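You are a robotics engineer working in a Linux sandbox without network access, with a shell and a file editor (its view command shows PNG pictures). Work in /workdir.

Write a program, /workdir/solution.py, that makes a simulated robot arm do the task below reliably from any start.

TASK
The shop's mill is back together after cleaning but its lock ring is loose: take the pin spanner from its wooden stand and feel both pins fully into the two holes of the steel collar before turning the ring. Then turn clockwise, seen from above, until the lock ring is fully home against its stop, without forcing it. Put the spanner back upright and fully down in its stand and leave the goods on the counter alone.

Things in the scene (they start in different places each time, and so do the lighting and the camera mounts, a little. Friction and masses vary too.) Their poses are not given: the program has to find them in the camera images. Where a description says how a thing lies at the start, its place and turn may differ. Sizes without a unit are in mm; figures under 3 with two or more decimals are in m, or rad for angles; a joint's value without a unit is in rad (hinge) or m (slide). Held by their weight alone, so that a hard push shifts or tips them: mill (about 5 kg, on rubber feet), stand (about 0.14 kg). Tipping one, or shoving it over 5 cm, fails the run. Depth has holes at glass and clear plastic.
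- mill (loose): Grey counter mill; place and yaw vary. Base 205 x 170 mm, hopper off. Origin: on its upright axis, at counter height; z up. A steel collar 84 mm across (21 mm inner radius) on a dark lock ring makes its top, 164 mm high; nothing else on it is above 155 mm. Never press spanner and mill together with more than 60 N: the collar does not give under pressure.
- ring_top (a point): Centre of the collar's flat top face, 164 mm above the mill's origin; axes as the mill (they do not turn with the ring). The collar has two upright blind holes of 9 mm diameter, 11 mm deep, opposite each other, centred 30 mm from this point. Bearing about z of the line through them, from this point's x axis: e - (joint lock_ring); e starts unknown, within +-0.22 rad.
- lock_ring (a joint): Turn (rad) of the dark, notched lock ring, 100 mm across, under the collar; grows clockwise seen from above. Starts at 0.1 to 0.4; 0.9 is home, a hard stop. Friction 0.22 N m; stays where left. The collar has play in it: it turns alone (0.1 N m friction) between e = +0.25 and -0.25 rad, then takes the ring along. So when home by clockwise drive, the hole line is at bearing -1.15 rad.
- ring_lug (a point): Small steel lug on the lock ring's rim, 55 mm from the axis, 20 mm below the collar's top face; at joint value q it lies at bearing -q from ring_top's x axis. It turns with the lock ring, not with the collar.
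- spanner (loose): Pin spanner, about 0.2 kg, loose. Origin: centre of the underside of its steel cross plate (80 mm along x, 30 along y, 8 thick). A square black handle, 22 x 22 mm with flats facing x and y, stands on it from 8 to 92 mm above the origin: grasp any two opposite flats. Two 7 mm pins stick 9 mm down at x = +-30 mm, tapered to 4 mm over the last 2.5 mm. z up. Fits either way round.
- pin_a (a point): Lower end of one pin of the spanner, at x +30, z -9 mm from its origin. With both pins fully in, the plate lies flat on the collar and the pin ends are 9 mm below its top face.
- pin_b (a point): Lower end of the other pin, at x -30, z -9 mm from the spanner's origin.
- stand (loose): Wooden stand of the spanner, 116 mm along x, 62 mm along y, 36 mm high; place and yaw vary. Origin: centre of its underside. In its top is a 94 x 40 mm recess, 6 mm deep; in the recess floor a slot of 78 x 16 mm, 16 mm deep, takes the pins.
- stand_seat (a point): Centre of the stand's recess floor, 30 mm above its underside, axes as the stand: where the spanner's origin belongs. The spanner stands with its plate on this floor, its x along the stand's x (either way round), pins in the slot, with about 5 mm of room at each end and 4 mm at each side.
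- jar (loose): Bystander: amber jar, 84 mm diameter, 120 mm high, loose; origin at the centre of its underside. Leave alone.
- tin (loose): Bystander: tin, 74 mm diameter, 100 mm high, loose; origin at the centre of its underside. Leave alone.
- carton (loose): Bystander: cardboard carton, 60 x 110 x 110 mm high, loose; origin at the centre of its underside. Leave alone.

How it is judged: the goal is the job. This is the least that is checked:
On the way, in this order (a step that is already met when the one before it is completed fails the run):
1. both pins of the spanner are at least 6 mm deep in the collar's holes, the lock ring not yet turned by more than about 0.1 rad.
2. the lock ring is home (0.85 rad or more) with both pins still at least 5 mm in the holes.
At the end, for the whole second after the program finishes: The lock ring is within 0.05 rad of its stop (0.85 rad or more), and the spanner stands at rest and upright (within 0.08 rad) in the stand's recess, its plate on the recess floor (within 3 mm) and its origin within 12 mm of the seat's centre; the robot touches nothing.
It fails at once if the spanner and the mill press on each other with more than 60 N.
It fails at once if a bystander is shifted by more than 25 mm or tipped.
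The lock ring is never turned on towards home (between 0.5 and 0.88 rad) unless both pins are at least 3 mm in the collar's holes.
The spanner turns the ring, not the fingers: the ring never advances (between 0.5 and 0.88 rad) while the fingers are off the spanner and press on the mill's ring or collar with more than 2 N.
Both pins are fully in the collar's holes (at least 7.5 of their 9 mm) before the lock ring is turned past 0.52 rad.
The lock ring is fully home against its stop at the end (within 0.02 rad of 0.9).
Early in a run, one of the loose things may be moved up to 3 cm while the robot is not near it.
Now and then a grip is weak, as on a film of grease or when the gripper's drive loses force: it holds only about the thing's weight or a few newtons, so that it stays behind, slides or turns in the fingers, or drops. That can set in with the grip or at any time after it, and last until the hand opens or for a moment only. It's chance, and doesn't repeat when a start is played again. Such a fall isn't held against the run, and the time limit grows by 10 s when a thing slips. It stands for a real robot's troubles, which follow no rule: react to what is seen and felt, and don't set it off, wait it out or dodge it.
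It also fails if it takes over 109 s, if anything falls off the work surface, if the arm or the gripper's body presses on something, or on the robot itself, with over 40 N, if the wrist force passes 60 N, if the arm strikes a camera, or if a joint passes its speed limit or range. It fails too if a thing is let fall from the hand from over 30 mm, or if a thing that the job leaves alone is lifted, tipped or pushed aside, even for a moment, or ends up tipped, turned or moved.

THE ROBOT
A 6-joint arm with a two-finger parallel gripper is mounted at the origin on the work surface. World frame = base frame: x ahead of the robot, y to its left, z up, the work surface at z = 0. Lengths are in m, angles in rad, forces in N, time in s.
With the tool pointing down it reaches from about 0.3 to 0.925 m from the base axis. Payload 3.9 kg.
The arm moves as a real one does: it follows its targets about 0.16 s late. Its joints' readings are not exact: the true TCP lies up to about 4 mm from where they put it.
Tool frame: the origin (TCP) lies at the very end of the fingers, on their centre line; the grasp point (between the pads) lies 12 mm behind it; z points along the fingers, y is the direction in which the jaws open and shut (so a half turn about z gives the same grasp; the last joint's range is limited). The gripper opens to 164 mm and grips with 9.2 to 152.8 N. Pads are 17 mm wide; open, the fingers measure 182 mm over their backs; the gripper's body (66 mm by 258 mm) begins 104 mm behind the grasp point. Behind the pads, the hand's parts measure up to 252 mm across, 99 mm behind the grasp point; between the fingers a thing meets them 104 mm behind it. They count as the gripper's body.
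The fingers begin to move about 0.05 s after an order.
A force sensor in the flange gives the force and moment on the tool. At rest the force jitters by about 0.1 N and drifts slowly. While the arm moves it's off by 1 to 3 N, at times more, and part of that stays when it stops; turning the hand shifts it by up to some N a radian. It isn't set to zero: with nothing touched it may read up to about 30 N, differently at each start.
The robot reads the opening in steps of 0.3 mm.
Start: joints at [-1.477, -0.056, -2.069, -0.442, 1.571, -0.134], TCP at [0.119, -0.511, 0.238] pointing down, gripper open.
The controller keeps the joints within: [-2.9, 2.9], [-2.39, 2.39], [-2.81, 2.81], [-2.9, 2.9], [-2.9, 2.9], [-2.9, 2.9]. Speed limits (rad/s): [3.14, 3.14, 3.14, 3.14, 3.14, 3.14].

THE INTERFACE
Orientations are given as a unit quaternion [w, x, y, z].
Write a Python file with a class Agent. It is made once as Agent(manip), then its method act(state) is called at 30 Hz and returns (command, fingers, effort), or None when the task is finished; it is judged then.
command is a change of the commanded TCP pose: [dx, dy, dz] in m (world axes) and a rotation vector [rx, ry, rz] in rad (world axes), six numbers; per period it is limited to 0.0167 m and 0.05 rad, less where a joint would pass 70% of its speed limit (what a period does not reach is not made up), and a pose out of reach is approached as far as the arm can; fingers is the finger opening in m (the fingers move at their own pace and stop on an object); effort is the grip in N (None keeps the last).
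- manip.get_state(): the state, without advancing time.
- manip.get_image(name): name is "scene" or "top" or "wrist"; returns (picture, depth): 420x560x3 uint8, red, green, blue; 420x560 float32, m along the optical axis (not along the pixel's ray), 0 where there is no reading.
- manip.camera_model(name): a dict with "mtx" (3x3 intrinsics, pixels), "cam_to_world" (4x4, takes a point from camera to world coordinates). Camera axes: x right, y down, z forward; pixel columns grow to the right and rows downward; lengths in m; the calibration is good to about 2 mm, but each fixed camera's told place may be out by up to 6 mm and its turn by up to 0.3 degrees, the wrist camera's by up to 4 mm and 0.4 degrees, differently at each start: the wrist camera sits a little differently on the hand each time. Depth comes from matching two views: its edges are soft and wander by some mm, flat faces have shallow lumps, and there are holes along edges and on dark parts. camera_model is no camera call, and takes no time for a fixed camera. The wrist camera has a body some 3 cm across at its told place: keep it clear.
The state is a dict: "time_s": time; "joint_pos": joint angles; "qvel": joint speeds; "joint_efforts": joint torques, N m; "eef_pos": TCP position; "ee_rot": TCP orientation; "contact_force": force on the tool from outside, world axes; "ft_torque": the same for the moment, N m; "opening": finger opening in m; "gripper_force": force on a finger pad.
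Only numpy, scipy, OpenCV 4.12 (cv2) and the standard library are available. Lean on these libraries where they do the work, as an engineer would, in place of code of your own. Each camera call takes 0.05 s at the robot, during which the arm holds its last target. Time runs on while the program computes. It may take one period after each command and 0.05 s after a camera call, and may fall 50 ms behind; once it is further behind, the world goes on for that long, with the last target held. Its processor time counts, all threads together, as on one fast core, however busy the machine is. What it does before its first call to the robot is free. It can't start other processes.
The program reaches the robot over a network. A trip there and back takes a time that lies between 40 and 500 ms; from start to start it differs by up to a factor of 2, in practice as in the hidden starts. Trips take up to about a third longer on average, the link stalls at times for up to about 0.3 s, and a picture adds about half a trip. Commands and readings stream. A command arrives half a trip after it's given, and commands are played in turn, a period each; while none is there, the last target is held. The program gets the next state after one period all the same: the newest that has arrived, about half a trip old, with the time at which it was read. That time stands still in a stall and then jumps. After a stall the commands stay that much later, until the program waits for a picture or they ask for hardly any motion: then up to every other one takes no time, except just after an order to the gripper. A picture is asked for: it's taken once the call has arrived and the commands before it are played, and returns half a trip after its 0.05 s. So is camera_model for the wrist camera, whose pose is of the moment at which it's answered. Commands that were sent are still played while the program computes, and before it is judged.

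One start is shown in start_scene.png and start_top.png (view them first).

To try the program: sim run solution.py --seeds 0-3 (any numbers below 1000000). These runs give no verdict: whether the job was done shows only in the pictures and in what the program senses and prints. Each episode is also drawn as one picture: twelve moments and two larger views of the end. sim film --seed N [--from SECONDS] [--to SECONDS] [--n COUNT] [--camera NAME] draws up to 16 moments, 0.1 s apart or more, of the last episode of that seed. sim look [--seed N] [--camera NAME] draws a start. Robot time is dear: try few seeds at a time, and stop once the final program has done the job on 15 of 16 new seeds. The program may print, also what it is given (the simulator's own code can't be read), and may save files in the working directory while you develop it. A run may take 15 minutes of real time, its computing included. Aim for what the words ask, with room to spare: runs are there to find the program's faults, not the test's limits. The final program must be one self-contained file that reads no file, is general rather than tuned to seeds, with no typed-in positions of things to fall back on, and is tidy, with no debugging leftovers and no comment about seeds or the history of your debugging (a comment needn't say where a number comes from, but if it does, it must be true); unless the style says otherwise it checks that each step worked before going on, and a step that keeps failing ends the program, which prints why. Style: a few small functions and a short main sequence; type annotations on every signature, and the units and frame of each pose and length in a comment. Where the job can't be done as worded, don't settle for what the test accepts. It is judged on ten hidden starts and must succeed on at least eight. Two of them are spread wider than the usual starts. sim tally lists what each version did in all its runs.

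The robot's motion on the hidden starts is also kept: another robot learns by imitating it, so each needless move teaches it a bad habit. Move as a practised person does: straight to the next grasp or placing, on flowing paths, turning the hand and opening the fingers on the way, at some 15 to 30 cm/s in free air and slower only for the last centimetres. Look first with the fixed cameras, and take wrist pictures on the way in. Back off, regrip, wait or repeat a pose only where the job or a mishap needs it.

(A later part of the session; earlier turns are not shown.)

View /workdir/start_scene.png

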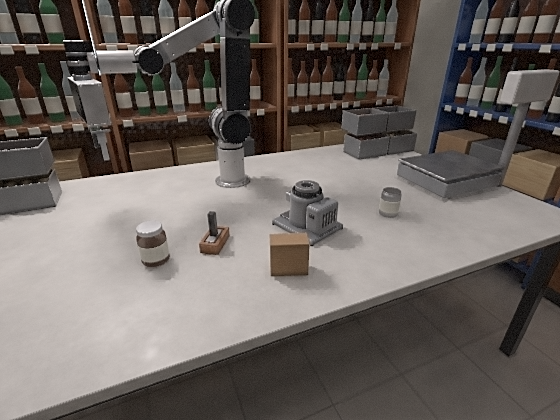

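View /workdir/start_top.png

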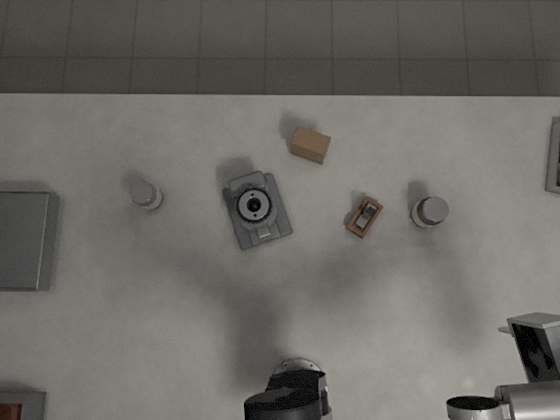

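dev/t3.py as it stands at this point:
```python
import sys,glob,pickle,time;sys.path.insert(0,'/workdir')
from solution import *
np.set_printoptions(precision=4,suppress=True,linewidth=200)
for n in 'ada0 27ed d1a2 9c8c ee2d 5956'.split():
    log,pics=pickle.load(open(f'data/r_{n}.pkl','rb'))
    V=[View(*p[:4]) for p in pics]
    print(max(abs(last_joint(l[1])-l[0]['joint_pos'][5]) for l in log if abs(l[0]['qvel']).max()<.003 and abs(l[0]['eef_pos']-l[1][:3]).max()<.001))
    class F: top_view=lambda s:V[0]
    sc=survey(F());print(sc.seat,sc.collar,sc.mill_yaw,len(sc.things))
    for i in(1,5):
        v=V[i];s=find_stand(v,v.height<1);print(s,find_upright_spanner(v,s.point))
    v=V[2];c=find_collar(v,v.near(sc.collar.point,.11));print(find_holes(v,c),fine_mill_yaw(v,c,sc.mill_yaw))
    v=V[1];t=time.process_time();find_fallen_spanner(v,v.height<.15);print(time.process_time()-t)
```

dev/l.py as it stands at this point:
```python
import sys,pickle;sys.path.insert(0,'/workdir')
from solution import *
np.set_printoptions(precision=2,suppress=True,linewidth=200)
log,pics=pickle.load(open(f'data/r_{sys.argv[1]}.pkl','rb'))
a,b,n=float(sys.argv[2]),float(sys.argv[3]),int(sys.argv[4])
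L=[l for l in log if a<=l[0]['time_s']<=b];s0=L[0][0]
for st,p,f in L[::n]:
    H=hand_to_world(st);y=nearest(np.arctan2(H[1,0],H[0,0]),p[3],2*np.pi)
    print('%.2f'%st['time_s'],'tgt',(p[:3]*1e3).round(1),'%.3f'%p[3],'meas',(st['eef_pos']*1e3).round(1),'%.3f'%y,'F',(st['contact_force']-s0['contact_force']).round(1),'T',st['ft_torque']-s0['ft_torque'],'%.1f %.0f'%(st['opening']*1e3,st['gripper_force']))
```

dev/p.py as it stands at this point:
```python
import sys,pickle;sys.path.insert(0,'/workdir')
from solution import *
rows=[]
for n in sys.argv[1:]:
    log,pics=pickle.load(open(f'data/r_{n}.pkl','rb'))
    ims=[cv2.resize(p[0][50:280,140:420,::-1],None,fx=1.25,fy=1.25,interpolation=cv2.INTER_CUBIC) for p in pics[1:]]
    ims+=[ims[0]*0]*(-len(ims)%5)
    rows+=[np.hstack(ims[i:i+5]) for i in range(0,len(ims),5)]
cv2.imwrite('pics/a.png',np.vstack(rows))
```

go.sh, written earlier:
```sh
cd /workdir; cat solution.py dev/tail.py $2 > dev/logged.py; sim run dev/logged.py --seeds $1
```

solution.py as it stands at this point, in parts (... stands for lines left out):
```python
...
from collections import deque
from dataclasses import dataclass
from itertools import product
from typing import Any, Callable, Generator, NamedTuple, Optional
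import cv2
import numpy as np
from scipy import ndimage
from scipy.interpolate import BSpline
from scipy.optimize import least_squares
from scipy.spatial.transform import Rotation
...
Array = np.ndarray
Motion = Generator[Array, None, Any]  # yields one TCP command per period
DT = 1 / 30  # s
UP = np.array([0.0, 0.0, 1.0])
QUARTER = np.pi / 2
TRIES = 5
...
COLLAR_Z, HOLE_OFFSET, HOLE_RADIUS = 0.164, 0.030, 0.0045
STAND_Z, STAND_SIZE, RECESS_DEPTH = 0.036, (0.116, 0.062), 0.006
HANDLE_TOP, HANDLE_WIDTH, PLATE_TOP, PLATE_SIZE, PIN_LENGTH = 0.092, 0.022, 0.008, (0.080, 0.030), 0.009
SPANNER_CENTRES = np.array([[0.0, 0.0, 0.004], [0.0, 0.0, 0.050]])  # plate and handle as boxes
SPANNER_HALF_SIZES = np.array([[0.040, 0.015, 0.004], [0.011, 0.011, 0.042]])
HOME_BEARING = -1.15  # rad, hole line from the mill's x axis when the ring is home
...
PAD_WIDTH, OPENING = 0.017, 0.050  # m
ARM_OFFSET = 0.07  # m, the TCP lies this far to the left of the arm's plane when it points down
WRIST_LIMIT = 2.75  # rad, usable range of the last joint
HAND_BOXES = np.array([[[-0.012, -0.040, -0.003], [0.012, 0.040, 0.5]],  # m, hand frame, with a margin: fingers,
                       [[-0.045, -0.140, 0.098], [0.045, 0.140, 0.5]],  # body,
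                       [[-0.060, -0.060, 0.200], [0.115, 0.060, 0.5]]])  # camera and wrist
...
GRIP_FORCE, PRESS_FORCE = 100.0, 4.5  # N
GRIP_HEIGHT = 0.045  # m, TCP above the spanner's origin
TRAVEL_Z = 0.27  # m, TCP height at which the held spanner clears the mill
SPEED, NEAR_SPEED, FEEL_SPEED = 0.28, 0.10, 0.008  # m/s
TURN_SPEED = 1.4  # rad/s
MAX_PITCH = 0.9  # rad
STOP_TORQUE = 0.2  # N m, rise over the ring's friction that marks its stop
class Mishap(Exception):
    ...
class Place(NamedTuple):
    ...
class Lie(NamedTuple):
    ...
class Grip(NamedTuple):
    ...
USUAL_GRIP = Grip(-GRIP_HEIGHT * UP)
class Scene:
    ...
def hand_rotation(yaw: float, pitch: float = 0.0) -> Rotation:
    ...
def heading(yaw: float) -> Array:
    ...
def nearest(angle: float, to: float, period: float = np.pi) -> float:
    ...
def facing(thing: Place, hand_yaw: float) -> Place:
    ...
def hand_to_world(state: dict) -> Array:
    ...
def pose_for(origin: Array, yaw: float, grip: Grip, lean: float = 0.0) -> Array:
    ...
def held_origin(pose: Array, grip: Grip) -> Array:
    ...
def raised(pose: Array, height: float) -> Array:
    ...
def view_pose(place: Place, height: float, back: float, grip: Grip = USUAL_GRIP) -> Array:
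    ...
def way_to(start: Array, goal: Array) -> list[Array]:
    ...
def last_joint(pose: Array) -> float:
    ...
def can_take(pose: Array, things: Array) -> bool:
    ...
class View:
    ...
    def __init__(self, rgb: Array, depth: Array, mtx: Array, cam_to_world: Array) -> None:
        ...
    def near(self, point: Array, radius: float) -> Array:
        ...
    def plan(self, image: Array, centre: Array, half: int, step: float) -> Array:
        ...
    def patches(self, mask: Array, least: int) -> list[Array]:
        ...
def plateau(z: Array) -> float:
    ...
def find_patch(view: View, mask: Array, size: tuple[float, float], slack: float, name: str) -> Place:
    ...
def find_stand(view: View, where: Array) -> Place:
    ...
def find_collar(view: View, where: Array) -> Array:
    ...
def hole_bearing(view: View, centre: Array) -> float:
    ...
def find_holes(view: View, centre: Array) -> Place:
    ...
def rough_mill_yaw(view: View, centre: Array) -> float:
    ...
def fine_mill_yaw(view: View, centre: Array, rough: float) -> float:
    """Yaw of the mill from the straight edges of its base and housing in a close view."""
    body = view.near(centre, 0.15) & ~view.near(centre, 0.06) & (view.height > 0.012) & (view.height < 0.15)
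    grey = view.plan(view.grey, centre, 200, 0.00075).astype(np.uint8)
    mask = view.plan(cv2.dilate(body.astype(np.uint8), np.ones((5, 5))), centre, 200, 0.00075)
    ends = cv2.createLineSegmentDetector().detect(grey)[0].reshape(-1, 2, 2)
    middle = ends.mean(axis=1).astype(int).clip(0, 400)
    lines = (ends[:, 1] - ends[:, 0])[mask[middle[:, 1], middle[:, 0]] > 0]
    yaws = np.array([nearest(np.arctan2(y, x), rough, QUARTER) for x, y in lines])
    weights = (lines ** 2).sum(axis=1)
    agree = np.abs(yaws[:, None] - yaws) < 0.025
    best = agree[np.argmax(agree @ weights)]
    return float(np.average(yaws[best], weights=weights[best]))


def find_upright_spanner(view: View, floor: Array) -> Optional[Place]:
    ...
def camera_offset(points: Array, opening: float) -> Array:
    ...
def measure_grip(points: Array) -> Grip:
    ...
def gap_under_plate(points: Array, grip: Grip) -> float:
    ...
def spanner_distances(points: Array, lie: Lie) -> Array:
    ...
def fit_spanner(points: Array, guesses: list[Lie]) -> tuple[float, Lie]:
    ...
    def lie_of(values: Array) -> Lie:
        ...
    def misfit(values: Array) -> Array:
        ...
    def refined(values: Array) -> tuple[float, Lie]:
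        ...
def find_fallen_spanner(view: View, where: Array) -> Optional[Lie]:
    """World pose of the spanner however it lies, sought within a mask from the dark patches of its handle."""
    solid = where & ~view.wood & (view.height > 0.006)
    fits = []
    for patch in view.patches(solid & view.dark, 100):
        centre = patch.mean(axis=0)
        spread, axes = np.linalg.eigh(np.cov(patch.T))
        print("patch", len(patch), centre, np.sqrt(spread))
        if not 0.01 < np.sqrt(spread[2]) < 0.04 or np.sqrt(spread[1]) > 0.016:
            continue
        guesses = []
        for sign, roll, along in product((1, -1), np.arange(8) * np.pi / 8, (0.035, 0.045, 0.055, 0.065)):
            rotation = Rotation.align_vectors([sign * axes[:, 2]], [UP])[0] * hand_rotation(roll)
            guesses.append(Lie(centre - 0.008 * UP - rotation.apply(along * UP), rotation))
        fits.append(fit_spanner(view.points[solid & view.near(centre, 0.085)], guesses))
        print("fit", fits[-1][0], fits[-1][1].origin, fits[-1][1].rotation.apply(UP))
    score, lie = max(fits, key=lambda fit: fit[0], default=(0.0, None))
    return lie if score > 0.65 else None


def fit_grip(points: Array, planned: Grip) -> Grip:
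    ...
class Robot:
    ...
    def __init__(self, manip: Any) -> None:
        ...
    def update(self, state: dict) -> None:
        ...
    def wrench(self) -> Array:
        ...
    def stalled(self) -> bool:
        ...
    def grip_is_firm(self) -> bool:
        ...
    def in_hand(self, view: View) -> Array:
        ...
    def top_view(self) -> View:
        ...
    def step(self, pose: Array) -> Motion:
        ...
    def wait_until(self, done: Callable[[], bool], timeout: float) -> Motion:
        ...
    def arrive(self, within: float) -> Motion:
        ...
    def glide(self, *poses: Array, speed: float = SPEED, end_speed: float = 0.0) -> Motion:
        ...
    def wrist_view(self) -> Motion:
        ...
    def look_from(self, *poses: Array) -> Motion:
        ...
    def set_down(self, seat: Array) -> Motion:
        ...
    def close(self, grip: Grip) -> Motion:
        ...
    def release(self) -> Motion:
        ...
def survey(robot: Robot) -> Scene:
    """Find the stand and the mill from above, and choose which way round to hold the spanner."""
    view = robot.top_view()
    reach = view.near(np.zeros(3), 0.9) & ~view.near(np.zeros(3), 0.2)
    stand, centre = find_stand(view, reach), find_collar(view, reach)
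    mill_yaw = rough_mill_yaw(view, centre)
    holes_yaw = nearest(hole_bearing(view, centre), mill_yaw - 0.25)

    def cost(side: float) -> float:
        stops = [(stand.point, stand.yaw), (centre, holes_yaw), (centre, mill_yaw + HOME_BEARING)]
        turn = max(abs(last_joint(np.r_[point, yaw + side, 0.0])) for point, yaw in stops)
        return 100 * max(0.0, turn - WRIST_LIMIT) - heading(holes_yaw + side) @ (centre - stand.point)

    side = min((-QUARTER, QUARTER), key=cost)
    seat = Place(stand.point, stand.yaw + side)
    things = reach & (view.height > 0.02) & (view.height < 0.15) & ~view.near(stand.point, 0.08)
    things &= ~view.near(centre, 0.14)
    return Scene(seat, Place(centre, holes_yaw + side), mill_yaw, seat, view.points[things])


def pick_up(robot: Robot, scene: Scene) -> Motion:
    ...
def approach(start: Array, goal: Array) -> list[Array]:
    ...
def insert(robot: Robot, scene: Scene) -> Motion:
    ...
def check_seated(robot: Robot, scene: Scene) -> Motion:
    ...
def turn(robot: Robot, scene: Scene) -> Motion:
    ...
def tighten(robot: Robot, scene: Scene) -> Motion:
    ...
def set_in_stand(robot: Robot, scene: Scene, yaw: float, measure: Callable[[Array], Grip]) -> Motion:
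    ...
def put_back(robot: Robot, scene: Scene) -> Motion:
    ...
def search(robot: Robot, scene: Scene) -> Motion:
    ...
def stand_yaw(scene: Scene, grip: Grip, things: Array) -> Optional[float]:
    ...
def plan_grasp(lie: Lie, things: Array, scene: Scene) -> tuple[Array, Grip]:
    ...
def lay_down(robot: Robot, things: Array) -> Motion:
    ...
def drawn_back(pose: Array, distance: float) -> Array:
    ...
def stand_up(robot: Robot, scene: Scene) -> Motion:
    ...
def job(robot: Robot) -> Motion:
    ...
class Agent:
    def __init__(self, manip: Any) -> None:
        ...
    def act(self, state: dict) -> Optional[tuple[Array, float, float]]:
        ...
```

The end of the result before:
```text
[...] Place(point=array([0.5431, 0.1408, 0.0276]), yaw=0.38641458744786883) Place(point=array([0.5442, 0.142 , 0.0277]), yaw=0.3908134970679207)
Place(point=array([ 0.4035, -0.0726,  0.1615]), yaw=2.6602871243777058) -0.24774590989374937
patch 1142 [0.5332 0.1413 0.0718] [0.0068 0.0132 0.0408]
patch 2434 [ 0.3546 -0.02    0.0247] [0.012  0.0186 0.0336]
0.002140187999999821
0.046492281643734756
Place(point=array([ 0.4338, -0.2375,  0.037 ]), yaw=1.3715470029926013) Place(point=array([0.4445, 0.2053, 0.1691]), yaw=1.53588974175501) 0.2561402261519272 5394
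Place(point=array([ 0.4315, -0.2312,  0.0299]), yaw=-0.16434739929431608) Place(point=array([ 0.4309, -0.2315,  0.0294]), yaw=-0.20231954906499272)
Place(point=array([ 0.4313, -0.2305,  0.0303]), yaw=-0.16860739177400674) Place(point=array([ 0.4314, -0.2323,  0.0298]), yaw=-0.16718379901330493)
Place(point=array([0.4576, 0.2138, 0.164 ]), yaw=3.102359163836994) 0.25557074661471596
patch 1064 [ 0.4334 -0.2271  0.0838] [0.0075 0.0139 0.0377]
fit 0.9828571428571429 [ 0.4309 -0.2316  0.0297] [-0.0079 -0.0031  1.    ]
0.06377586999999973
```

```bash
cd /workdir; python3 - <<'E'
s=open('solution.py').read()
s=s.replace('''    mask = view.plan(cv2.dilate(body.astype(np.uint8), np.ones((5, 5))), centre, 200, 0.00075)
''','''    hand = cv2.dilate((view.height > COLLAR_Z + 0.015).astype(np.uint8), np.ones((15, 15)))
    mask = view.plan(cv2.dilate(body.astype(np.uint8), np.ones((5, 5))) & ~hand, centre, 200, 0.00075)
''')
s=s.replace('''    weights = (lines ** 2).sum(axis=1)
''','''    weights = (lines ** 2).sum(axis=1) * (np.abs(yaws - rough) < 0.3)
    if not weights.any():
        raise Mishap("the mill's edges are not to be seen")
''')
s=s.replace("< 0.04 or np.sqrt(spread[1]) > 0.016","< 0.05 or np.sqrt(spread[1]) > 0.018")
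s=s.replace('''    holes_yaw = nearest(hole_bearing(view, centre), mill_yaw - 0.25)
''','''    holes_yaw = mill_yaw + np.clip(nearest(hole_bearing(view, centre) - mill_yaw, -0.25), -0.7, 0.2)
''')
open('solution.py','w').write(s)
E
python3 dev/t3.py | grep -A1 -B0 'yaw=[23]' | grep Place
cat > dev/drop1.py <<'E'

_A2 = Agent
import random as _r
class Agent(_A2):
    def act(s, st):
        if not hasattr(s, 'n'): s.n = 0; s.at = _r.SystemRandom().choice([14, 18, 24, 28, 34, 40]); s.after = 0
        r = super().act(st)
        if s.robot.grip and s.n < s.at: s.n += 1
        if s.n >= s.at and r:
            s.after += 1
            if s.after == 1: print('DROP at', s.at, s.robot.pose)
            if s.after < 8: return r[0], .026, 100.
        return r
E
bash dev/go.sh 9-12 dev/drop1.py
```

```text
Place(point=array([ 0.4292, -0.1381,  0.1633]), yaw=2.8341148723348093) 0.07185839127662381
Place(point=array([0.5392, 0.2209, 0.1581]), yaw=2.219084079465831) -0.3706732132961664
Place(point=array([ 0.3552, -0.2209,  0.1587]), yaw=2.3766537232770277) -0.19815561287644898
Place(point=array([0.5034, 0.1829, 0.1625]), yaw=2.4875161942767594) -0.11187178481172569
Place(point=array([ 0.4035, -0.0726,  0.1615]), yaw=2.6602871243777058) -0.24774590989374937
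Place(point=array([0.4576, 0.2138, 0.164 ]), yaw=3.102359163836994) 0.25557074661471596
seed 9: ran (30.96 s, 0.45 s of it while the program computed)
  peaks (forces smoothed over 0.04 s; joint_speed as a share of its limit): {'wrist_N': 13.37, 'joint_speed': 0.29}
  printed:
    DROP at 18 [ 0.5116  0.2387  0.1805 -1.0938  0.    ]
    At 8.2 s: the spanner slipped out of the fingers
    down [ 0.0003 -0.0003 -0.0002] Grip(origin=array([-0.0016,  0.    , -0.0444]), tilt=0.0, twist=1.5707963267948966)
    gap -9.251159425734817e-06
    turned -0.06175848894480174 0.1542936129830645 True
    placed [0.0004 0.0003 0.0001]
    final [ 0.0007 -0.0002 -0.0002]
    Done: the ring is home and the spanner is back in its stand
    LOG r_098c
seed 10: ran (28.5 s, 0.42 s of it while the program computed)
  peaks (forces smoothed over 0.04 s; joint_speed as a share of its limit): {'wrist_N': 15.81, 'joint_speed': 0.57}
  printed:
    DROP at 18 [ 0.4353 -0.2876  0.1768  1.9809  0.    ]
    At 7.1 s: the spanner slipped out of the fingers
    down [ 0.0004 -0.0005  0.0004] Grip(origin=array([-0.    ,  0.    , -0.0441]), tilt=0.0, twist=1.5707963267948966)
    gap 0.0001257563849417151
    turned -0.0683816249727984 -0.031638586169867575 True
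    placed [ 0.0004 -0.0011  0.0007]
    final [-0.0007 -0.0007  0.    ]
    Done: the ring is home and the spanner is back in its stand
    WEAK 3 [(5.9, 19), (7.1, 0), (10.3, 18)] (10.3, 18)
    LOG r_5436
seed 11: stopped at 14.35 s: the arm or the gripper's body pressed on something with over 40 N (gripper body/arm wrist3 on lock_ring_c11) (14.35 s, 0.41 s of it while the program computed)
  peaks (forces smoothed over 0.04 s; joint_speed as a share of its limit): {'wrist_N': 34.24, 'joint_speed': 0.64}
  printed:
    DROP at 28 [ 0.4101 -0.2309  0.2628  1.141   0.    ]
    At 6.5 s: the spanner slipped out of the fingers
    patch 949 [ 0.4647 -0.1711  0.017 ] [0.0044 0.0083 0.0254]
    fit 0.8742004264392325 [ 0.441  -0.2145  0.0101] [ 0.469   0.8826 -0.0328]
    patch 865 [0.0671 0.0034 0.0088] [0.0052 0.0087 0.0173]
    fit 0.4281767955801105 [ 0.048  -0.0516  0.0033] [ 0.3754  0.9165 -0.1386]
    grasp [ 0.4668 -0.1659  0.0125 -2.0592 -0.9   ] Grip(origin=array([ 0.0356,  0.    , -0.0419]), tilt=np.float64(-0.7036132557688116), twist=1.5707963267948966) 1.1393976528737406
seed 12: ran (69.33 s, 0.78 s of it while the program computed)
  peaks (forces smoothed over 0.04 s; joint_speed as a share of its limit): {'wrist_N': 4.4, 'joint_speed': 0.7}
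  printed:
    DROP at 28 [ 0.512   0.2549  0.2628 -2.0727  0.    ]
    At 8.3 s: the spanner slipped out of the fingers
    patch 990 [0.4119 0.1653 0.0189] [0.0035 0.0073 0.0238]
    fit 0.8709677419354839 [0.4392 0.2095 0.0119] [-0.5192 -0.8537 -0.0403]
    patch 135 [0.4384 0.2105 0.0141] [0.0012 0.0068 0.0235]
    fit 0.4668769716088328 [0.4414 0.1723 0.0099] [-0.4815  0.874   0.0657]
    grasp [ 0.4106  0.1625  0.0129  1.0243 -0.9   ] Grip(origin=array([ 0.0359,  0.    , -0.0417]), tilt=np.float64(-0.7111121810403082), twist=1.5707963267948966) -2.0289449891272993
    At 20.9 s: the fingers get no firm hold on the handle
    patch 1024 [0.4118 0.1652 0.0181] [0.0042 0.0068 0.0242]
    fit 0.8746803069053708 [0.4397 0.2085 0.0114] [-0.527  -0.8489 -0.0407]
    grasp [ 0.4107  0.1618  0.0126  1.0152 -0.9   ] Grip(origin=array([ 0.0359,  0.    , -0.0417]), tilt=np.float64(-0.711468314299388), twist=1.5707963267948966) -2.0289449891272993
    At 36.5 s: the fingers get no firm hold on the handle
    patch 1100 [0.4115 0.1653 0.0182] [0.0043 0.0071 0.0243]
    fit 0.8703703703703703 [0.4406 0.2086 0.0119] [-0.529  -0.8474 -0.0451]
    grasp [ 0.4115  0.162   0.0129  1.0127 -0.9   ] Grip(origin=array([ 0.0361,  0.    , -0.0415]), tilt=np.float64(-0.7159079872364288), twist=1.5707963267948966) -2.0289449891272993
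    At 52.0 s: the fingers get no firm hold on the handle
    patch 1128 [0.4118 0.1655 0.0185] [0.004  0.007  0.0246]
    fit 0.9067599067599068 [0.4393 0.2087 0.0117] [-0.5156 -0.8558 -0.041 ]
    grasp [ 0.4109  0.1616  0.013   1.0285 -0.9   ] Grip(origin=array([ 0.0359,  0.    , -0.0416]), tilt=np.float64(-0.7117909819038494), twist=1.5707963267948966) -2.0289449891272993
    At 67.8 s: the fingers get no firm hold on the handle
    Stopped: 5 tries failed
    WEAK 177 [(8.0, 37), (8.3, 0), (18.1, 0)] (67.3, 0)
    LOG r_719a
seed 9 drawn, picture: /workdir/pics/film_27_9.png
seed 10 drawn, picture: /workdir/pics/film_27_10.png
seed 11 drawn, picture: /workdir/pics/film_27_11.png
seed 12 drawn, picture: /workdir/pics/film_27_12.png
4 run
```

```bash
cd /workdir; python3 dev/l.py 719a 12 21 8 | cut -c1-170; sim film --seed 11 --from 9 --to 14.3 --n 12; python3 dev/p.py 719a
```

View /workdir/pics/film_27_12.png

View /workdir/pics/film_27_11.png

```text
12.22 tgt [544.1 246.7 294.6] -2.020 meas [544.7 247.1 294.7] -2.029 F [0. 0. 0.] T [0. 0. 0.] 50.0 0
12.51 tgt [535.5 239.3 293.4] -1.871 meas [544.5 246.9 294.7] -2.026 F [0.2 0.4 0.5] T [ 0.04 -0.01 -0.01] 50.0 0
12.78 tgt [518.1 224.2 290.5] -1.567 meas [539.3 241.4 293. ] -1.929 F [ 0.4 -0.1  0.3] T [ 0.08 -0.02  0.02] 50.0 0
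13.03 tgt [499.7 208.2 287. ] -1.245 meas [525.7 229.2 291.9] -1.677 F [ 1.2 -0.9 -0.3] T [0.22 0.11 0.05] 50.0 0
13.30 tgt [481.3 192.3 282.8] -0.923 meas [511.8 217.4 289.3] -1.441 F [ 0.6 -0.2 -1. ] T [0.38 0.04 0.  ] 50.0 0
13.57 tgt [462.9 176.3 277.9] -0.602 meas [493.3 201.5 285.6] -1.117 F [ 2.2 -1.5 -0.1] T [ 0.55  0.32 -0.12] 50.0 0
13.83 tgt [444.5 160.3 271.9] -0.280 meas [475.8 186.3 281.3] -0.805 F [ 1.2 -1.4  0.6] T [ 0.56  0.63 -0.26] 50.0 0
14.10 tgt [426.1 144.4 264.4] 0.041 meas [457.8 170.7 275.9] -0.483 F [2.6 0.  1.7] T [ 0.43  0.96 -0.45] 50.0 0
14.37 tgt [407.7 128.4 254.6] 0.363 meas [439.8 154.6 268.7] -0.163 F [ 0.8 -2.9  0.2] T [ 0.16  1.24 -0.63] 50.0 0
14.64 tgt [389.3 112.4 240.5] 0.685 meas [430.  142.3 274. ] 0.168 F [ 1.  -0.1 -1.1] T [-0.26  1.44 -0.76] 50.0 0
14.90 tgt [371.   96.5 208.8] 1.005 meas [427.7 130.2 289.4] 0.484 F [ 1.2 -0.8  2.1] T [-0.68  1.15 -0.89] 50.0 0
15.17 tgt [369.9  95.6 134.5] 1.024 meas [412.2 114.9 275.5] 0.785 F [0.1 0.1 0.2] T [-1.15  1.04 -0.9 ] 50.0 0
15.43 tgt [374.5 103.1  76. ] 1.024 meas [403.8 104.5 231. ] 0.960 F [ 2.4  1.4 -2.2] T [-1.45  0.95 -0.88] 50.0 0
15.70 tgt [388.  125.4  47.8] 1.024 meas [403.9  86.3 183.6] 0.972 F [ 1.4 -2.9 -0.6] T [-1.55  0.89 -0.85] 50.0 0
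15.96 tgt [394.3 135.7  37.7] 1.024 meas [418.9  82.3 158.7] 0.973 F [ 1.9 -1.9  1.5] T [-1.56  0.78 -0.89] 50.0 0
16.24 tgt [402.5 149.1  25.3] 1.024 meas [436.4  92.3 144.6] 0.974 F [ 2.6 -0.9  0.6] T [-1.51  0.73 -0.87] 50.0 0
16.50 tgt [410.3 161.9  13.4] 1.024 meas [444.1  98.9 138.4] 0.975 F [ 1.8 -1.3  0.7] T [-1.53  0.74 -0.83] 50.0 0
16.77 tgt [410.6 162.5  12.9] 1.024 meas [457.5 112.8 125.2] 0.975 F [ 2.2 -1.4  0.5] T [-1.53  0.72 -0.86] 50.0 0
17.04 tgt [410.6 162.5  12.9] 1.024 meas [461.4 119.7 118.8] 0.973 F [ 1.9 -1.8 -0. ] T [-1.51  0.69 -0.82] 50.0 0
17.31 tgt [410.6 162.5  12.9] 1.024 meas [461.  120.7 118.6] 0.973 F [ 1.7 -1.6 -0.5] T [-1.49  0.66 -0.82] 50.0 0
17.57 tgt [410.6 162.5  12.9] 1.024 meas [460.8 120.9 118.4] 0.972 F [ 1.9 -1.4 -0.2] T [-1.51  0.68 -0.82] 50.0 0
17.84 tgt [410.6 162.5  12.9] 1.024 meas [460.8 120.9 118.4] 0.972 F [ 1.5 -1.7 -0.1] T [-1.5   0.67 -0.82] 49.7 0
18.10 tgt [410.6 162.5  12.9] 1.024 meas [460.8 120.9 118.4] 0.972 F [ 1.7 -1.4 -0.1] T [-1.51  0.68 -0.82] 16.7 0
18.37 tgt [410.6 162.5  12.9] 1.024 meas [460.8 120.9 118.4] 0.972 F [ 1.6 -1.7 -0.3] T [-1.5   0.68 -0.83] 0.3 0
18.62 tgt [410.6 162.5  12.9] 1.024 meas [460.8 120.9 118.4] 0.972 F [ 1.5 -1.8 -0.1] T [-1.5   0.68 -0.83] 0.3 0
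18.91 tgt [410.6 162.5  12.9] 1.024 meas [460.8 120.9 118.4] 0.972 F [ 1.9 -1.8 -0.1] T [-1.5   0.67 -0.83] 0.3 0
19.18 tgt [410.6 162.5  12.9] 1.024 meas [460.8 120.9 118.4] 0.972 F [ 1.8 -1.6  0. ] T [-1.51  0.68 -0.83] 15.4 0
19.44 tgt [410.6 162.5  12.9] 1.024 meas [460.8 120.9 118.4] 0.972 F [ 1.5 -1.8 -0.1] T [-1.51  0.69 -0.83] 48.7 0
19.70 tgt [410.6 162.5  12.9] 1.024 meas [460.8 120.9 118.4] 0.972 F [ 1.8 -1.7 -0.1] T [-1.51  0.69 -0.82] 26.5 0
19.97 tgt [410.6 162.5  12.9] 1.024 meas [460.8 120.9 118.4] 0.972 F [ 1.8 -1.5  0.3] T [-1.5   0.68 -0.82] 0.3 0
20.23 tgt [410.6 162.5  12.9] 1.024 meas [460.8 120.9 118.4] 0.972 F [ 1.8 -1.4  0. ] T [-1.51  0.68 -0.83] 0.3 0
20.51 tgt [410.6 162.5  12.9] 1.024 meas [460.8 120.9 118.4] 0.972 F [ 1.9 -1.6 -0.1] T [-1.51  0.69 -0.82] 0.3 0
20.77 tgt [410.6 162.5  12.9] 1.024 meas [460.8 120.9 118.4] 0.972 F [ 1.7 -1.4  0.1] T [-1.51  0.69 -0.83] 6.5 0
picture: /workdir/pics/part_0_11.png
```

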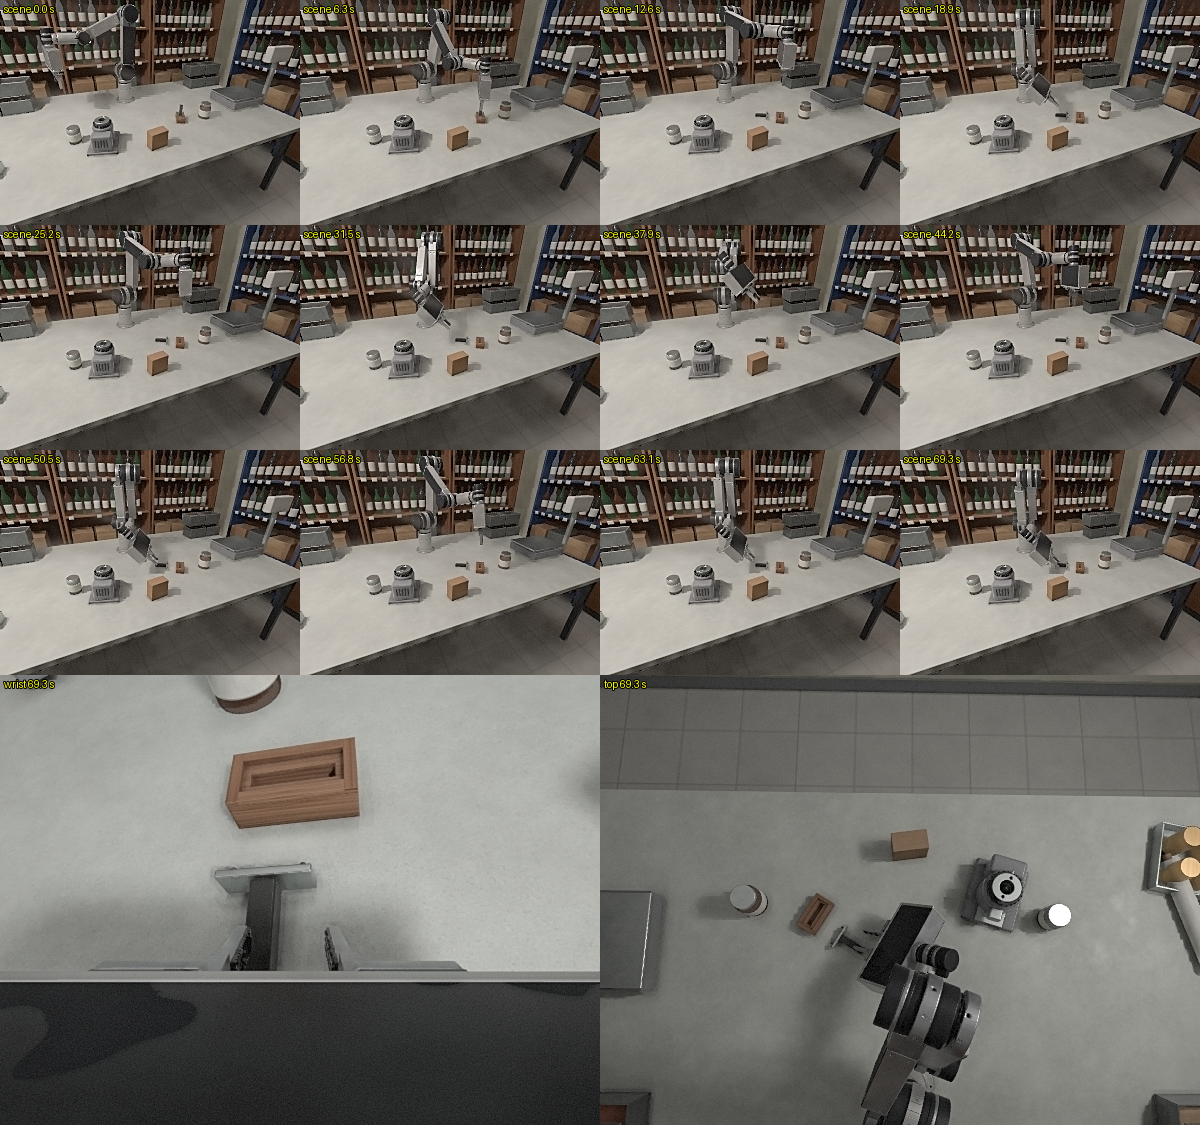

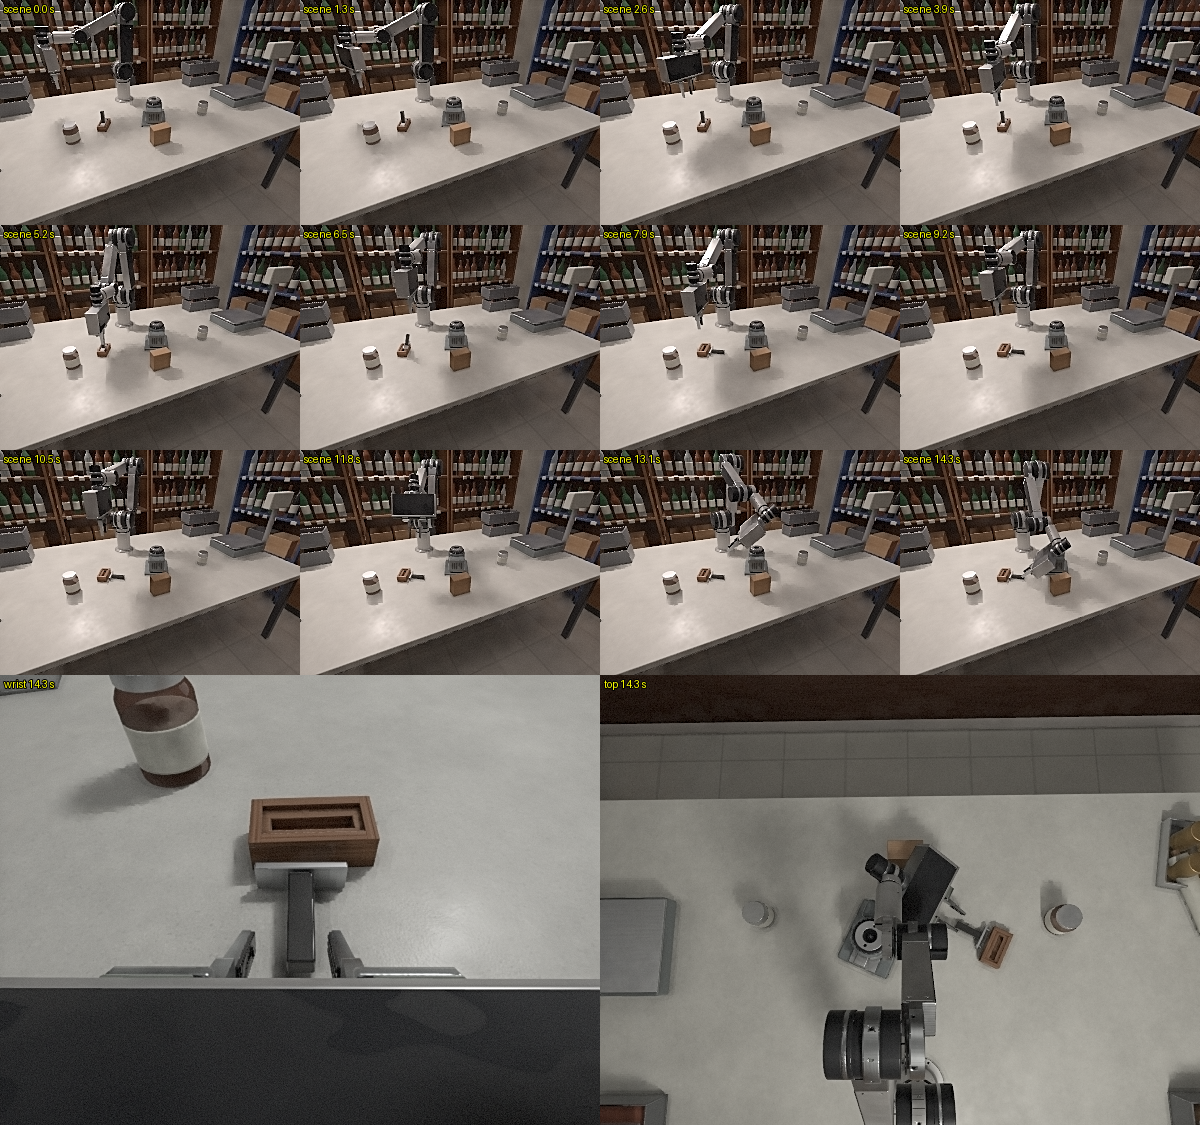

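```bash
cd /workdir; cat > dev/k.py <<'E'
import sys,glob,pickle;sys.path.insert(0,'/workdir')
from solution import *
np.set_printoptions(precision=4,suppress=True,linewidth=200)
S=[l[0] for n in('719a','5436','9c8c') for l in pickle.load(open(f'data/r_{n}.pkl','rb'))[0][::5]]
Q=np.array([s['joint_pos'] for s in S]);print(Q.min(0),Q.max(0))
for s in S[75:100:2]:print(s['time_s'],s['joint_pos'])
H=np.array([hand_to_world(s) for s in S])
for sg in product((1,-1),repeat=2):
    a=sg[0]*(Q[:,1]-Q[:,2]+Q[:,3]-np.pi/2)
    R=Rotation.from_euler('z',Q[:,0])*Rotation.from_euler('YXZ',np.c_[a,sg[1]*(Q[:,4]-np.pi/2),-Q[:,5]])
    print(sg,np.abs(R.as_matrix()-H[:,:3,:3]).max())
P=Rotation.from_euler('z',-Q[:,0]).apply(H[:,:3,3]);Z=Rotation.from_euler('z',-Q[:,0]).apply(H[:,:3,2])
a=[Q[:,1],Q[:,1]-Q[:,2],Q[:,1]-Q[:,2]+Q[:,3]];o=0*a[0]
cols=[np.c_[o+1,o,o],np.c_[o,o+1,o],np.c_[o,o,o+1],Z]
for t in a: cols+=[np.c_[np.sin(t),o,np.cos(t)],np.c_[np.cos(t),o,-np.sin(t)]]
A=np.stack([c.ravel() for c in cols],1);x=np.linalg.lstsq(A,P.ravel(),rcond=None)[0];print(x,np.abs(A@x-P.ravel()).max())
E
python3 dev/k.py
```

```text
[-1.4772 -0.7614 -2.8123 -1.8183  1.2154 -2.7075] [ 0.4355  0.6575 -1.7704 -0.2173  2.393   2.5113]
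14.5333 [ 0.2483 -0.2669 -2.7745 -1.526   1.4559  0.1754]
14.8667 [-0.0786 -0.4324 -2.8079 -1.4084  1.8883 -0.4228]
15.2 [-0.4257 -0.6562 -2.7593 -0.8223  2.2949 -1.1383]
15.5417 [-0.5479 -0.5006 -2.7986 -0.7626  2.3929 -1.5081]
15.8667 [-0.5798 -0.2541 -2.8086 -0.9235  2.3904 -1.6028]
16.2083 [-0.5134  0.0052 -2.8085 -1.2179  2.3895 -1.5319]
16.5417 [-0.4735  0.1371 -2.8093 -1.3842  2.3887 -1.4806]
16.875 [-0.4149  0.3454 -2.8093 -1.6477  2.386  -1.3996]
17.2 [-0.4047  0.3791 -2.8114 -1.6926  2.3855 -1.3851]
17.5333 [-0.4041  0.38   -2.8121 -1.6941  2.3855 -1.3844]
17.875 [-0.404   0.3802 -2.8122 -1.6942  2.3855 -1.3843]
18.2083 [-0.404   0.3802 -2.8123 -1.6942  2.3855 -1.3843]
18.5333 [-0.404   0.3803 -2.8123 -1.6942  2.3855 -1.3843]
(1, 1) 7.494005416219807e-16
(1, -1) 1.4643595387479862
(-1, 1) 1.1731653089668583
(-1, -1) 1.465812009687216
[ 0.      0.0702  0.2735 -0.3053  0.423   0.      0.3556 -0.      0.2226 -0.    ] 1.3322676295501878e-15
```

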